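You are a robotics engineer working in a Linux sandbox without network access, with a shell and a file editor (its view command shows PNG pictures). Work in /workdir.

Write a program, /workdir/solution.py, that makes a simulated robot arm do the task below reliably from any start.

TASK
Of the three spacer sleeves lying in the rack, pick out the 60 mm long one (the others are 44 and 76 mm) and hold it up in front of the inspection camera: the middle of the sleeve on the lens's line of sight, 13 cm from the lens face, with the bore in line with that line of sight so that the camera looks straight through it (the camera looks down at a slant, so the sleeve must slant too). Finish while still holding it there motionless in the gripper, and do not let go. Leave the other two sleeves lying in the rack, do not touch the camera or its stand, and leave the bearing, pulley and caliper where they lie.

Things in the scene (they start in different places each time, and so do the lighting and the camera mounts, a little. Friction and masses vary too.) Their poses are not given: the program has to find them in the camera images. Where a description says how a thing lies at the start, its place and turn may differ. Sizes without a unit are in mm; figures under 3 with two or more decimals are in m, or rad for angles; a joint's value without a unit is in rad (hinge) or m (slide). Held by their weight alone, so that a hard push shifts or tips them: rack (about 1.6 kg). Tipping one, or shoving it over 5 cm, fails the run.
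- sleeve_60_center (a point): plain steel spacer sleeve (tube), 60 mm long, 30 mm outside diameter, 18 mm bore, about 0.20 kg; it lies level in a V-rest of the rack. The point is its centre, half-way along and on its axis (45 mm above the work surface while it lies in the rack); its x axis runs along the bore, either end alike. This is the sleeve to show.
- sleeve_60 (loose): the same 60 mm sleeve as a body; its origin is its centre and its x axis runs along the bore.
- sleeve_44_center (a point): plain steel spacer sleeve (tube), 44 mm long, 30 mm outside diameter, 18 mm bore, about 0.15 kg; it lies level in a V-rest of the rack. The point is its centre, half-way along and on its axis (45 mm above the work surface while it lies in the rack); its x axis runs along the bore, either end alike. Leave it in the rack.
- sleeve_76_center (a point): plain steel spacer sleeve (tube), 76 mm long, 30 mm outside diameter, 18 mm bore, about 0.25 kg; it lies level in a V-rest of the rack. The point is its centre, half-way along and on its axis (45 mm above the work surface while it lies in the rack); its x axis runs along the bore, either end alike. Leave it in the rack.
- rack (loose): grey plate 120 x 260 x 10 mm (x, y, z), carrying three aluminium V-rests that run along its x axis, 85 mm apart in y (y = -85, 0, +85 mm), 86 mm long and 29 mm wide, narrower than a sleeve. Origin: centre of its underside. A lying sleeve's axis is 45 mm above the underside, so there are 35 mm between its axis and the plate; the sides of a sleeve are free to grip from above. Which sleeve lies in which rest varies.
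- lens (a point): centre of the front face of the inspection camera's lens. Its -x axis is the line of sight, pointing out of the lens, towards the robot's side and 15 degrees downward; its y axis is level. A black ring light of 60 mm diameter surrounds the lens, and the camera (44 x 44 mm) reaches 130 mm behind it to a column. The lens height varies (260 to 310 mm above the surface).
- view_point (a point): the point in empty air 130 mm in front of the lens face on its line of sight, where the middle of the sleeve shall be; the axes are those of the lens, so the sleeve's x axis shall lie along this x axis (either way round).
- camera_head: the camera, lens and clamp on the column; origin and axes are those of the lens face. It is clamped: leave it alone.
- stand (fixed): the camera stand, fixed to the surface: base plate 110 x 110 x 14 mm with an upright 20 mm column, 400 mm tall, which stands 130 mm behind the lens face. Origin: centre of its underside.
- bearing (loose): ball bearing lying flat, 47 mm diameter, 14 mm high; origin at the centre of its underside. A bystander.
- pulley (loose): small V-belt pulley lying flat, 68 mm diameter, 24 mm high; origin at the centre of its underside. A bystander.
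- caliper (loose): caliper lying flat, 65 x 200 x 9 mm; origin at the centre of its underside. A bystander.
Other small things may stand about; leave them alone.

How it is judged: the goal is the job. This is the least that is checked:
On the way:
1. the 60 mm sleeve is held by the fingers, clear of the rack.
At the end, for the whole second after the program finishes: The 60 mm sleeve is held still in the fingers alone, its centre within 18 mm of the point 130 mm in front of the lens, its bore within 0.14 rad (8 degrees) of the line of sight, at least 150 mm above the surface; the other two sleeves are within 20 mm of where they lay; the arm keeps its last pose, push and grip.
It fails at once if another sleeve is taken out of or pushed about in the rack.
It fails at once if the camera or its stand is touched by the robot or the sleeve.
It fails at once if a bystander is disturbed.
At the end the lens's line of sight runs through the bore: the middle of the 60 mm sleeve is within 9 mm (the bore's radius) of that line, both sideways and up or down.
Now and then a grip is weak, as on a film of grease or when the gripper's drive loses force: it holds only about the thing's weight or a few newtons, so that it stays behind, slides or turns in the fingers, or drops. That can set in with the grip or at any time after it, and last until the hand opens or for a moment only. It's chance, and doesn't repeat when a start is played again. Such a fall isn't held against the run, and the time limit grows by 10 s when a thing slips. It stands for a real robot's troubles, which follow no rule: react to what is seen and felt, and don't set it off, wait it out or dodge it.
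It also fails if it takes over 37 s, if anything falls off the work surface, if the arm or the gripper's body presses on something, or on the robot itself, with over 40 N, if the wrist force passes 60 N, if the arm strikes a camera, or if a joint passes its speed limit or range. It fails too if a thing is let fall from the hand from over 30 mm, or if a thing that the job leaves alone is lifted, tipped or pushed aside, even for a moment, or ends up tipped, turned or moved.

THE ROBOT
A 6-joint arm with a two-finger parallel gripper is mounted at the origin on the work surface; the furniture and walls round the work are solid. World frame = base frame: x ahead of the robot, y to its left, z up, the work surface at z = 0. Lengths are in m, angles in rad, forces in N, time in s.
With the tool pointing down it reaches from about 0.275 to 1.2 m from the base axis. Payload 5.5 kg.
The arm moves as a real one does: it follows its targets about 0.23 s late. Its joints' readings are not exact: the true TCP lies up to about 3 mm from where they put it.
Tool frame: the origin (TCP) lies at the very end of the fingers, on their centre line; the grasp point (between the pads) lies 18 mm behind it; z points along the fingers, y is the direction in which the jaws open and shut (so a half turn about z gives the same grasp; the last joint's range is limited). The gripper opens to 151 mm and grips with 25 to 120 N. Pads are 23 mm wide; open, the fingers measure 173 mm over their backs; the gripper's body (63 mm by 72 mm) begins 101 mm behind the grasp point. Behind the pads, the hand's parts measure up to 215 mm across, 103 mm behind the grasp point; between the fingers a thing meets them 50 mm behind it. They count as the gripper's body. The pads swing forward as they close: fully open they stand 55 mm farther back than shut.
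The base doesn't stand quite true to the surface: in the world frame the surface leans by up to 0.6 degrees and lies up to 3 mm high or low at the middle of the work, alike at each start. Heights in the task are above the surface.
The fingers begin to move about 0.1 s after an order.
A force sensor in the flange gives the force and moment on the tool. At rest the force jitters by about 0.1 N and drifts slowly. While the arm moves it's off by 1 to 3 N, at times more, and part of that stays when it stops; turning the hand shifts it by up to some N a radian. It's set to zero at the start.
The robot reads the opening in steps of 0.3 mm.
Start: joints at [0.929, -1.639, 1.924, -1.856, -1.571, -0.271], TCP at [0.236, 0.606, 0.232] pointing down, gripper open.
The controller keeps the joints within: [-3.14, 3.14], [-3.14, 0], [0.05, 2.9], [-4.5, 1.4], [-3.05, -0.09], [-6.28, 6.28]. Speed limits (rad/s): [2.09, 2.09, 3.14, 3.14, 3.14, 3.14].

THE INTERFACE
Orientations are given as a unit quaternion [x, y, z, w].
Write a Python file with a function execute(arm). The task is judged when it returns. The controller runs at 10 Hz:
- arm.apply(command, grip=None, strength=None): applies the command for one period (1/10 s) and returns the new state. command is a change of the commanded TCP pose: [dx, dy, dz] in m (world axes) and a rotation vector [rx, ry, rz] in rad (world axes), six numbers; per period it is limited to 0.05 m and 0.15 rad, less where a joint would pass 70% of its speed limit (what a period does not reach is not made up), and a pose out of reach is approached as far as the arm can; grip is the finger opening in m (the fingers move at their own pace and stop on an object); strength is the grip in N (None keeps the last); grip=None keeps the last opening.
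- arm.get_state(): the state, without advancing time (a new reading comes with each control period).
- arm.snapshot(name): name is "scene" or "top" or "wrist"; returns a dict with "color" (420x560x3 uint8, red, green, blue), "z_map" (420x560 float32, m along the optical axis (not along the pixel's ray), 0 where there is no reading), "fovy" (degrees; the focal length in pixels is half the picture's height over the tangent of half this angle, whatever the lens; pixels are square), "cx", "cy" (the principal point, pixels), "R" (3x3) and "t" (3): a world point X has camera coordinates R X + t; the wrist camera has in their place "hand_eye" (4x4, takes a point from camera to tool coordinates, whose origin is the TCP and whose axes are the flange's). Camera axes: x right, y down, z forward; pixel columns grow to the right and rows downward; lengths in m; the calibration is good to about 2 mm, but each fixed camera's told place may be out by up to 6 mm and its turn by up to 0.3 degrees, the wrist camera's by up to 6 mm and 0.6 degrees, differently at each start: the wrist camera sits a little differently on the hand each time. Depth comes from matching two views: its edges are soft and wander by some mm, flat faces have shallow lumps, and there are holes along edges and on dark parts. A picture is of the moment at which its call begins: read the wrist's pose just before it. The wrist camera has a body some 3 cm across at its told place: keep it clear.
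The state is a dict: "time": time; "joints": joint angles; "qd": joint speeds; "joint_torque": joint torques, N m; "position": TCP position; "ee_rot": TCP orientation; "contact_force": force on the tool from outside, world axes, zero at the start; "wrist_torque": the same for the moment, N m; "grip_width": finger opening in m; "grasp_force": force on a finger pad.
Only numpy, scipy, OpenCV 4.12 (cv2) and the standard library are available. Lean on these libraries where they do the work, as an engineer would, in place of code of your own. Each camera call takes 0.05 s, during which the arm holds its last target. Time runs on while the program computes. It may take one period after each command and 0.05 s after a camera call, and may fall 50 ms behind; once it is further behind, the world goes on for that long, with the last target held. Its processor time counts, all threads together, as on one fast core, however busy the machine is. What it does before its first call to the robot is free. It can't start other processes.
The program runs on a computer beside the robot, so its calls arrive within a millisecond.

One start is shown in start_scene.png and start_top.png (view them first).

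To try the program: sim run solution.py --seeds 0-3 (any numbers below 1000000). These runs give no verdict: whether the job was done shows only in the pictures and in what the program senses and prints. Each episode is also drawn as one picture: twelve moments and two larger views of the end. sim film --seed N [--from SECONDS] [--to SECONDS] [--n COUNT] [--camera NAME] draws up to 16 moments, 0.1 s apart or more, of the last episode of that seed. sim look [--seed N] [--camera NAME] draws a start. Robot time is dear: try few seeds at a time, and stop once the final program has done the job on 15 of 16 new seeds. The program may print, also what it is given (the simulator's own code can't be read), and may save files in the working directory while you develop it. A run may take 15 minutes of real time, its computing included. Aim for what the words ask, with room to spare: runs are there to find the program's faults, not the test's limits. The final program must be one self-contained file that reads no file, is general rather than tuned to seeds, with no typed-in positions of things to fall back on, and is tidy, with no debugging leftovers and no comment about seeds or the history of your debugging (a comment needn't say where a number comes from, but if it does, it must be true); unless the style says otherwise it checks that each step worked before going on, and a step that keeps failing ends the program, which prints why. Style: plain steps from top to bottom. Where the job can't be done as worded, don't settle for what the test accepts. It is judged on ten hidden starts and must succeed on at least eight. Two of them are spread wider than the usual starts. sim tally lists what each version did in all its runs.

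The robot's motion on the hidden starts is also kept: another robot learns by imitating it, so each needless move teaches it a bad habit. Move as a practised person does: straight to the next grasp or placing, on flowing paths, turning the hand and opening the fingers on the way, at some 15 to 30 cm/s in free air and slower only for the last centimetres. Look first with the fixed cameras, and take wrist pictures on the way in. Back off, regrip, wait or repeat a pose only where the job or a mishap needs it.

```bash
cd /workdir; ls -la; sim --help; nproc; python3 -V
```

View /workdir/start_scene.png

View /workdir/start_top.png

```text
total 684
drwxr-xr-x  3 agent agent   4096 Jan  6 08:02 .
drwxr-xr-x 23 root  root    4096 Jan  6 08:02 ..
drwxr-xr-x  2 agent agent   4096 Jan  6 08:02 pics
-rw-r--r--  1 agent agent 353031 Jan  1  1970 start_scene.png
-rw-r--r--  1 agent agent 329580 Jan  1  1970 start_top.png
usage: sim [-h] {run,look,film,tally} ...

positional arguments:
  {run,look,film,tally}

options:
  -h, --help            show this help message and exit
4
Python 3.13.15
```

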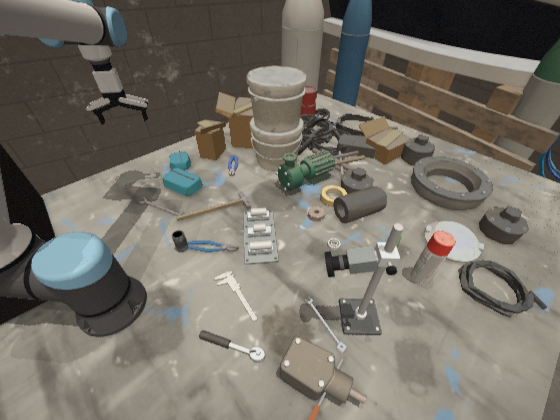

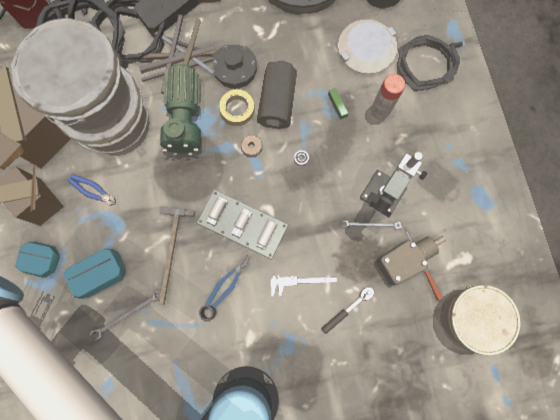

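```bash
cd /workdir; sim run -h; sim look -h; sim film -h; cat > cap.py <<'E'
import numpy as np, pickle, os, glob
def execute(arm):
    s=arm.get_state()
    d={n:arm.snapshot(n) for n in ("scene","top","wrist")}
    d['state']=s
    k=len(glob.glob('/workdir/data/cap*.pkl'))
    pickle.dump(d,open('/workdir/data/cap%d_%d.pkl'%(k,os.getpid()),'wb'))
    print(s)
    for n in ("scene","top","wrist"):
        print(n,{k:v for k,v in d[n].items() if k not in('color','z_map')})
E
mkdir -p data; sim run cap.py --seeds 0-3; ls data pics; python3 -c "import matplotlib"
```

```text
usage: sim run [-h] [--seeds SEEDS] [--film] program

positional arguments:
  program

options:
  -h, --help     show this help message and exit
  --seeds SEEDS
  --film
usage: sim look [-h] [--seed SEED] [--camera CAMERA]

options:
  -h, --help       show this help message and exit
  --seed SEED
  --camera CAMERA
usage: sim film [-h] [--seed SEED] [--from START] [--to STOP] [--n N]
                [--camera CAMERA]

options:
  -h, --help       show this help message and exit
  --seed SEED
  --from START
  --to STOP
  --n N
  --camera CAMERA
seed 0: ran (1.45 s)
  peaks (forces smoothed over 0.04 s; joint_speed as a share of its limit): {'wrist_N': 0.03, 'joint_speed': 0.0}
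  printed:
    {'time': 0.0, 'joints': array([ 0.92899432, -1.63870289,  1.92421079, -1.85629802, -1.57080011,
           -0.27101483]), 'qd': array([ 0.0006836 , -0.00049175, -0.00190176, -0.00034038, -0.00192014,
           -0.00033146]), 'joint_torque': array([-2.19985265e-01, -4.06288025e+01, -4.72054928e+01, -4.55342357e+00,
           -2.22040054e-02,  8.95050026e-03]), 'position': array([0.23554497, 0.60583056, 0.23200524]), 'ee_rot': array([ 8.25333032e-01,  5.64646249e-01, -2.32475789e-06,  2.79448434e-06]), 'contact_force': array([0., 0., 0.]), 'wrist_torque': array([-3.30965972e-05, -4.65679696e-04,  2.81694491e-04]), 'grasp_force': 0.0, 'grip_width': 0.150738}
    scene {'fovy': 74.0, 'cx': 284.43840885637826, 'cy': 212.98466512428038, 'R': array([[ 0.82642002, -0.56227878, -0.02953869],
           [-0.39988178, -0.5491835 , -0.73382017],
           [ 0.39638935,  0.61825566, -0.67870128]]), 't': array([-0.5117536 ,  0.3065962 ,  0.86980609])}
    top {'fovy': 46.84338506939952, 'cx': 277.36207599867447, 'cy': 199.21455073631503, 'R': array([[-4.42841143e-03, -9.99990141e-01, -3.27379203e-04],
           [-9.79282379e-01,  4.40298712e-03, -2.02451564e-01],
           [ 2.02451010e-01, -5.75942136e-04, -9.79292222e-01]]), 't': array([-0.06851505,  0.61160567,  1.38162368])}
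    wrist {'fovy': 52.54854479849155, 'cx': 278.42301878006697, 'cy': 210.11115718953755, 'hand_eye': array([[ 1.14957756e-03, -9.32948549e-01, -3.60007893e-01,
             9.82561737e-02],
           [ 9.99999299e-01,  1.17455970e-03,  1.49366142e-04,
            -6.27727978e-03],
           [ 2.83499837e-04, -3.60007813e-01,  9.32949245e-01,
            -2.23785900e-01],
           [ 0.00000000e+00,  0.00000000e+00,  0.00000000e+00,
             1.00000000e+00]])}
seed 1: ran (1.45 s)
  peaks (forces smoothed over 0.04 s; joint_speed as a share of its limit): {'wrist_N': 0.03, 'joint_speed': 0.0}
  printed:
    {'time': 0.0, 'joints': array([ 0.92900121, -1.63869657,  1.92420118, -1.85630488, -1.57079817,
           -0.2709966 ]), 'qd': array([-0.00051861,  0.00035572, -0.00164535,  0.00031081,  0.00142524,
            0.00118545]), 'joint_torque': array([-2.15138017e-01, -4.06581138e+01, -4.71944297e+01, -4.55010404e+00,
            2.49649595e-03,  2.08249342e-02]), 'position': array([0.23554523, 0.60583942, 0.23200853]), 'ee_rot': array([8.25336234e-01, 5.64641569e-01, 2.16706438e-06, 2.32146813e-07]), 'contact_force': array([0., 0., 0.]), 'wrist_torque': array([0.00539749, 0.00359812, 0.00203383]), 'grasp_force': 0.0, 'grip_width': 0.150738}
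    scene {'fovy': 74.0, 'cx': 284.43840885637826, 'cy': 212.98466512428038, 'R': array([[ 0.82638334, -0.56306526, -0.0069343 ],
           [-0.38363182, -0.55393787, -0.73890423],
           [ 0.41221013,  0.61327836, -0.67377478]]), 't': array([-0.5333568 ,  0.32260492,  0.84323918])}
    top {'fovy': 46.84338506939952, 'cx': 277.36207599867447, 'cy': 199.21455073631503, 'R': array([[-0.01898858, -0.99981778,  0.00196163],
           [-0.98377204,  0.01833366, -0.17848376],
           [ 0.17841527, -0.00531895, -0.9839409 ]]), 't': array([-0.07791812,  0.57777533,  1.39138204])}
    wrist {'fovy': 52.54854479849155, 'cx': 278.42301878006697, 'cy': 210.11115718953755, 'hand_eye': array([[ 1.14957756e-03, -9.32948549e-01, -3.60007893e-01,
             9.82552689e-02],
           [ 9.99999299e-01,  1.17455970e-03,  1.49366142e-04,
            -6.27399627e-03],
           [ 2.83499837e-04, -3.60007813e-01,  9.32949245e-01,
            -2.23781105e-01],
           [ 0.00000000e+00,  0.00000000e+00,  0.00000000e+00,
             1.00000000e+00]])}
seed 2: ran (1.45 s)
  peaks (forces smoothed over 0.04 s; joint_speed as a share of its limit): {'wrist_N': 0.03, 'joint_speed': 0.0}
  printed:
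    {'time': 0.0, 'joints': array([ 0.92901049, -1.63869634,  1.92420561, -1.85629866, -1.57080567,
           -0.27099107]), 'qd': array([-0.00073541, -0.00072971,  0.00094474,  0.00101042,  0.00058286,
           -0.00160979]), 'joint_torque': array([-2.19904966e-01, -4.06778172e+01, -4.72063664e+01, -4.55386918e+00,
           -2.01757628e-02, -1.60919258e-02]), 'position': array([0.23553904, 0.60583584, 0.23200467]), 'ee_rot': array([ 8.25335175e-01,  5.64643116e-01, -1.77342227e-06,  5.53991835e-06]), 'contact_force': array([0., 0., 0.]), 'wrist_torque': array([-8.28576333e-05,  7.84137734e-04,  5.91313131e-04]), 'grasp_force': 0.0, 'grip_width': 0.150738}
    scene {'fovy': 74.0, 'cx': 284.43840885637826, 'cy': 212.98466512428038, 'R': array([[ 0.83226501, -0.55437593, -0.0015081 ],
           [-0.37956407, -0.56783918, -0.73040386],
           [ 0.40406196,  0.60846199, -0.68301386]]), 't': array([-0.5264741 ,  0.29188267,  0.87322262])}
    top {'fovy': 46.84338506939952, 'cx': 277.36207599867447, 'cy': 199.21455073631503, 'R': array([[-0.02448341, -0.99965923, -0.0090548 ],
           [-0.98000839,  0.02578905, -0.19727765],
           [ 0.19744394,  0.00404375, -0.98030584]]), 't': array([-0.06756722,  0.59742726,  1.41179187])}
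    wrist {'fovy': 52.54854479849155, 'cx': 278.42301878006697, 'cy': 210.11115718953755, 'hand_eye': array([[ 1.14957756e-03, -9.32948549e-01, -3.60007893e-01,
             9.82619384e-02],
           [ 9.99999299e-01,  1.17455970e-03,  1.49366142e-04,
            -6.26841245e-03],
           [ 2.83499837e-04, -3.60007813e-01,  9.32949245e-01,
            -2.23775549e-01],
           [ 0.00000000e+00,  0.00000000e+00,  0.00000000e+00,
             1.00000000e+00]])}
seed 3: ran (1.45 s)
  peaks (forces smoothed over 0.04 s; joint_speed as a share of its limit): {'wrist_N': 0.03, 'joint_speed': 0.0}
  printed:
    {'time': 0.0, 'joints': array([ 0.9290038 , -1.63869758,  1.92419872, -1.85629945, -1.57078889,
           -0.27100023]), 'qd': array([-1.02171193e-03,  9.17881319e-04,  2.94651254e-05,  1.35648159e-03,
           -8.13988946e-04, -1.20152787e-03]), 'joint_torque': array([-2.38613374e-01, -4.07109208e+01, -4.72114021e+01, -4.52879173e+00,
           -9.62779590e-03, -3.19606353e-03]), 'position': array([0.23554018, 0.60584157, 0.23201014]), 'ee_rot': array([ 8.25334476e-01,  5.64644138e-01, -2.68397344e-07, -3.83812118e-06]), 'contact_force': array([0., 0., 0.]), 'wrist_torque': array([-0.00424915,  0.00066553,  0.00323923]), 'grasp_force': 0.0, 'grip_width': 0.150738}
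    scene {'fovy': 74.0, 'cx': 284.43840885637826, 'cy': 212.98466512428038, 'R': array([[ 0.85258568, -0.52234262,  0.01599523],
           [-0.34211129, -0.58102015, -0.7384954 ],
           [ 0.39504117,  0.62415845, -0.67406877]]), 't': array([-0.52568942,  0.29560039,  0.86986634])}
    top {'fovy': 46.84338506939952, 'cx': 277.36207599867447, 'cy': 199.21455073631503, 'R': array([[-0.01230769, -0.99990299, -0.00652164],
           [-0.98260787,  0.01330283, -0.18521555],
           [ 0.18528434,  0.00412864, -0.98267628]]), 't': array([-0.07537151,  0.59301845,  1.41118407])}
    wrist {'fovy': 52.54854479849155, 'cx': 278.42301878006697, 'cy': 210.11115718953755, 'hand_eye': array([[ 1.14957756e-03, -9.32948549e-01, -3.60007893e-01,
             9.82573665e-02],
           [ 9.99999299e-01,  1.17455970e-03,  1.49366142e-04,
            -6.27460398e-03],
           [ 2.83499837e-04, -3.60007813e-01,  9.32949245e-01,
            -2.23782637e-01],
           [ 0.00000000e+00,  0.00000000e+00,  0.00000000e+00,
             1.00000000e+00]])}
4 run
data:
cap0_906.pkl
cap1_902.pkl
cap2_905.pkl
cap3_901.pkl

pics:
Traceback (most recent call last):
  File "<string>", line 1, in <module>
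    import matplotlib
ModuleNotFoundError: No module named 'matplotlib'
```

```bash
cd /workdir; cat > viz.py <<'E'
import numpy as np, pickle, glob, cv2
def cloud(s):
    z=s['z_map'];h,w=z.shape;f=h/2/np.tan(np.radians(s['fovy'])/2)
    u,v=np.meshgrid(np.arange(w),np.arange(h))
    P=np.stack([(u-s['cx'])/f*z,(v-s['cy'])/f*z,z],-1)
    return (P-s['t'])@s['R']
def hm(s,lo=-.01,hi=.09):
    P=cloud(s);im=cv2.applyColorMap(np.uint8(np.clip((P[...,2]-lo)/(hi-lo),0,1)*255),cv2.COLORMAP_TURBO);im[s['z_map']==0]=0
    return im
if __name__=='__main__':
  for i,f in enumerate(sorted(glob.glob('data/cap*'))):
    d=pickle.load(open(f,'rb'))
    rows=[np.hstack([d[n]['color'][...,::-1],hm(d[n]),hm(d[n],0,.45)]) for n in('scene','top')]
    cv2.imwrite(f'pics/c{i}.png',np.vstack(rows))
    if i==0: cv2.imwrite('pics/w.png',d['wrist']['color'][...,::-1])
E
python3 viz.py; ls -R . | head -30
```

View /workdir/pics/c0.png

View /workdir/pics/c1.png

View /workdir/pics/c2.png

View /workdir/pics/w.png

```text
.:
cap.py
data
pics
start_scene.png
start_top.png
viz.py

./data:
cap0_906.pkl
cap1_902.pkl
cap2_905.pkl
cap3_901.pkl

./pics:
c0.png
c1.png
c2.png
c3.png
w.png
```

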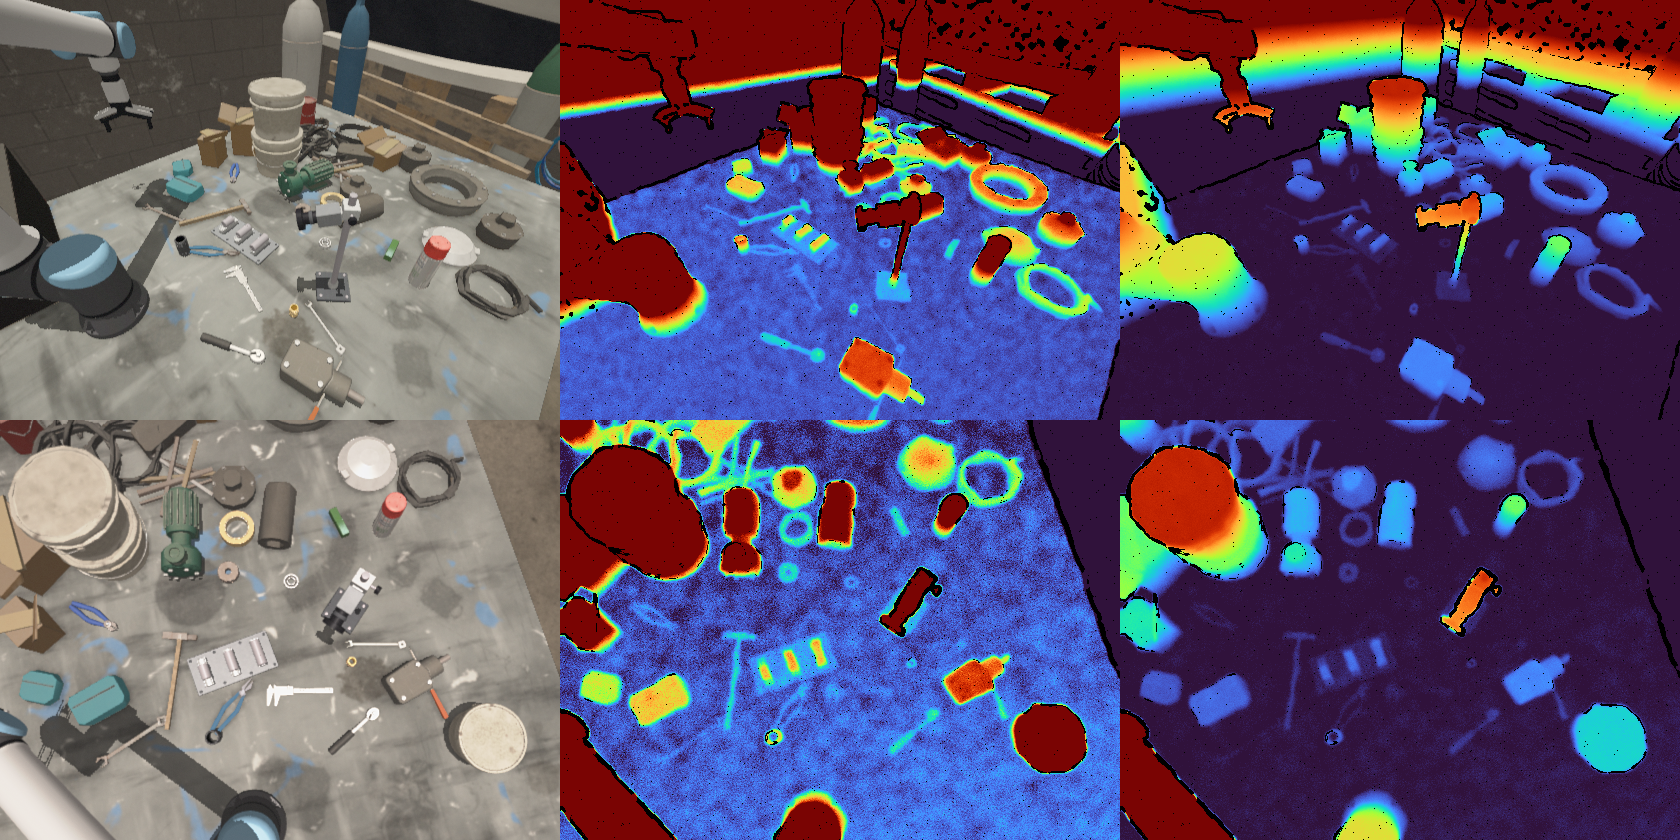

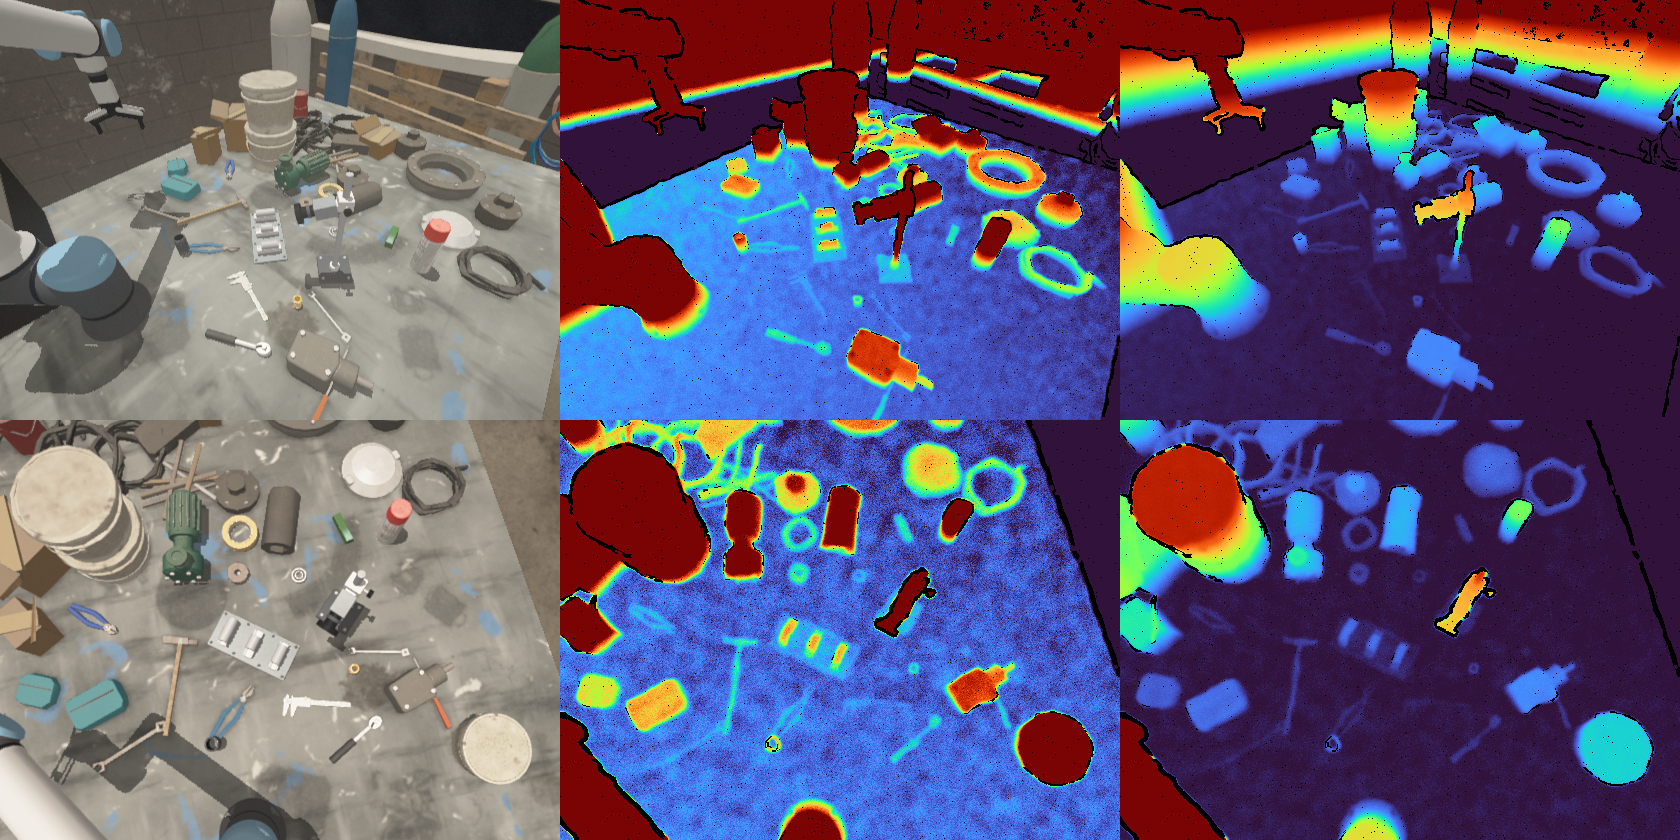

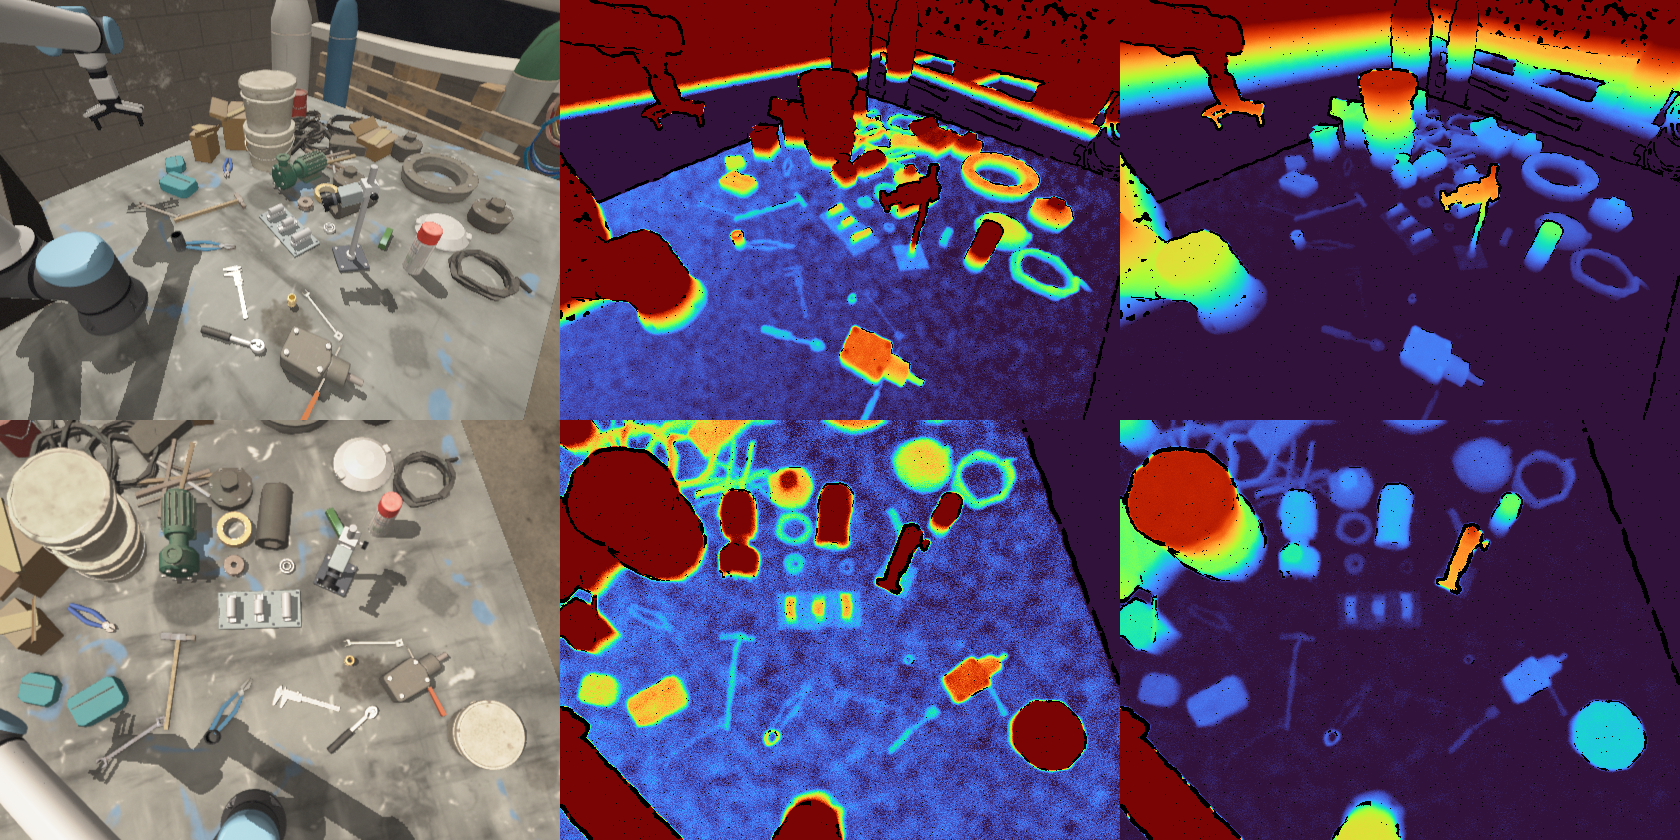

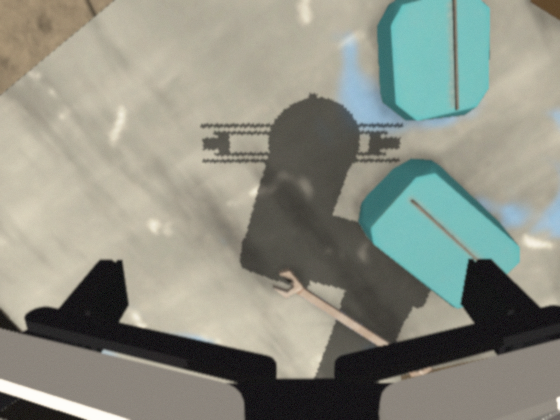

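```bash
cd /workdir; cat > z.py <<'E'
from viz import *
from scipy import ndimage as ni
rows=[]
for i,f in enumerate(sorted(glob.glob('data/cap*'))):
    d=pickle.load(open(f,'rb'));row=[]
    for n in('scene','top'):
        s=d[n];P=cloud(s);print(n,-s['R'].T@s['t'])
        m=(P[...,2]>.23)&(P[...,2]<.42)&(P[...,0]>.4)&(P[...,0]<.95)&(P[...,1]<-.1)&(P[...,1]>-.5)&(s['z_map']>0)
        v,u=np.nonzero(m);u=int(np.median(u));v=int(np.median(v));print(np.median(P[m],0))
        for im in (s['color'][...,::-1],hm(s,.24,.40)):
            row.append(cv2.resize(im[v-45:v+45,u-50:u+50],None,fx=5,fy=5,interpolation=cv2.INTER_NEAREST))
    rows.append(np.hstack(row))
cv2.imwrite('pics/z.png',np.vstack(rows))
E
python3 z.py; sim look --seed 0 --camera x; sim look --seed 0
```

View /workdir/pics/z.png

```text
scene [ 0.20569049 -0.64577464  0.81305778]
[ 0.59125309 -0.27545878  0.34226517]
top [ 0.32030664 -0.08907929  1.4960818 ]
[ 0.58251202 -0.26073759  0.34531434]
scene [ 0.20074378 -0.65713315  0.80020845]
[ 0.60898028 -0.2552197   0.30623784]
top [ 0.31892013 -0.07041153  1.47681142]
[ 0.61012286 -0.23879062  0.3057211 ]
scene [ 0.1961181  -0.65744493  0.8088214 ]
[ 0.70367733 -0.26028276  0.31793469]
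top [ 0.3050797  -0.0886602   1.50123505]
[ 0.70829052 -0.25224753  0.32579646]
scene [ 0.21692696 -0.63875195  0.80282898]
[ 0.67894766 -0.23794173  0.3173677 ]
top [ 0.31867586 -0.08109596  1.47231406]
[ 0.6667248  -0.21755734  0.316225  ]
picture: /workdir/pics/look_2.png
refused: cameras: scene, top, wrist
```

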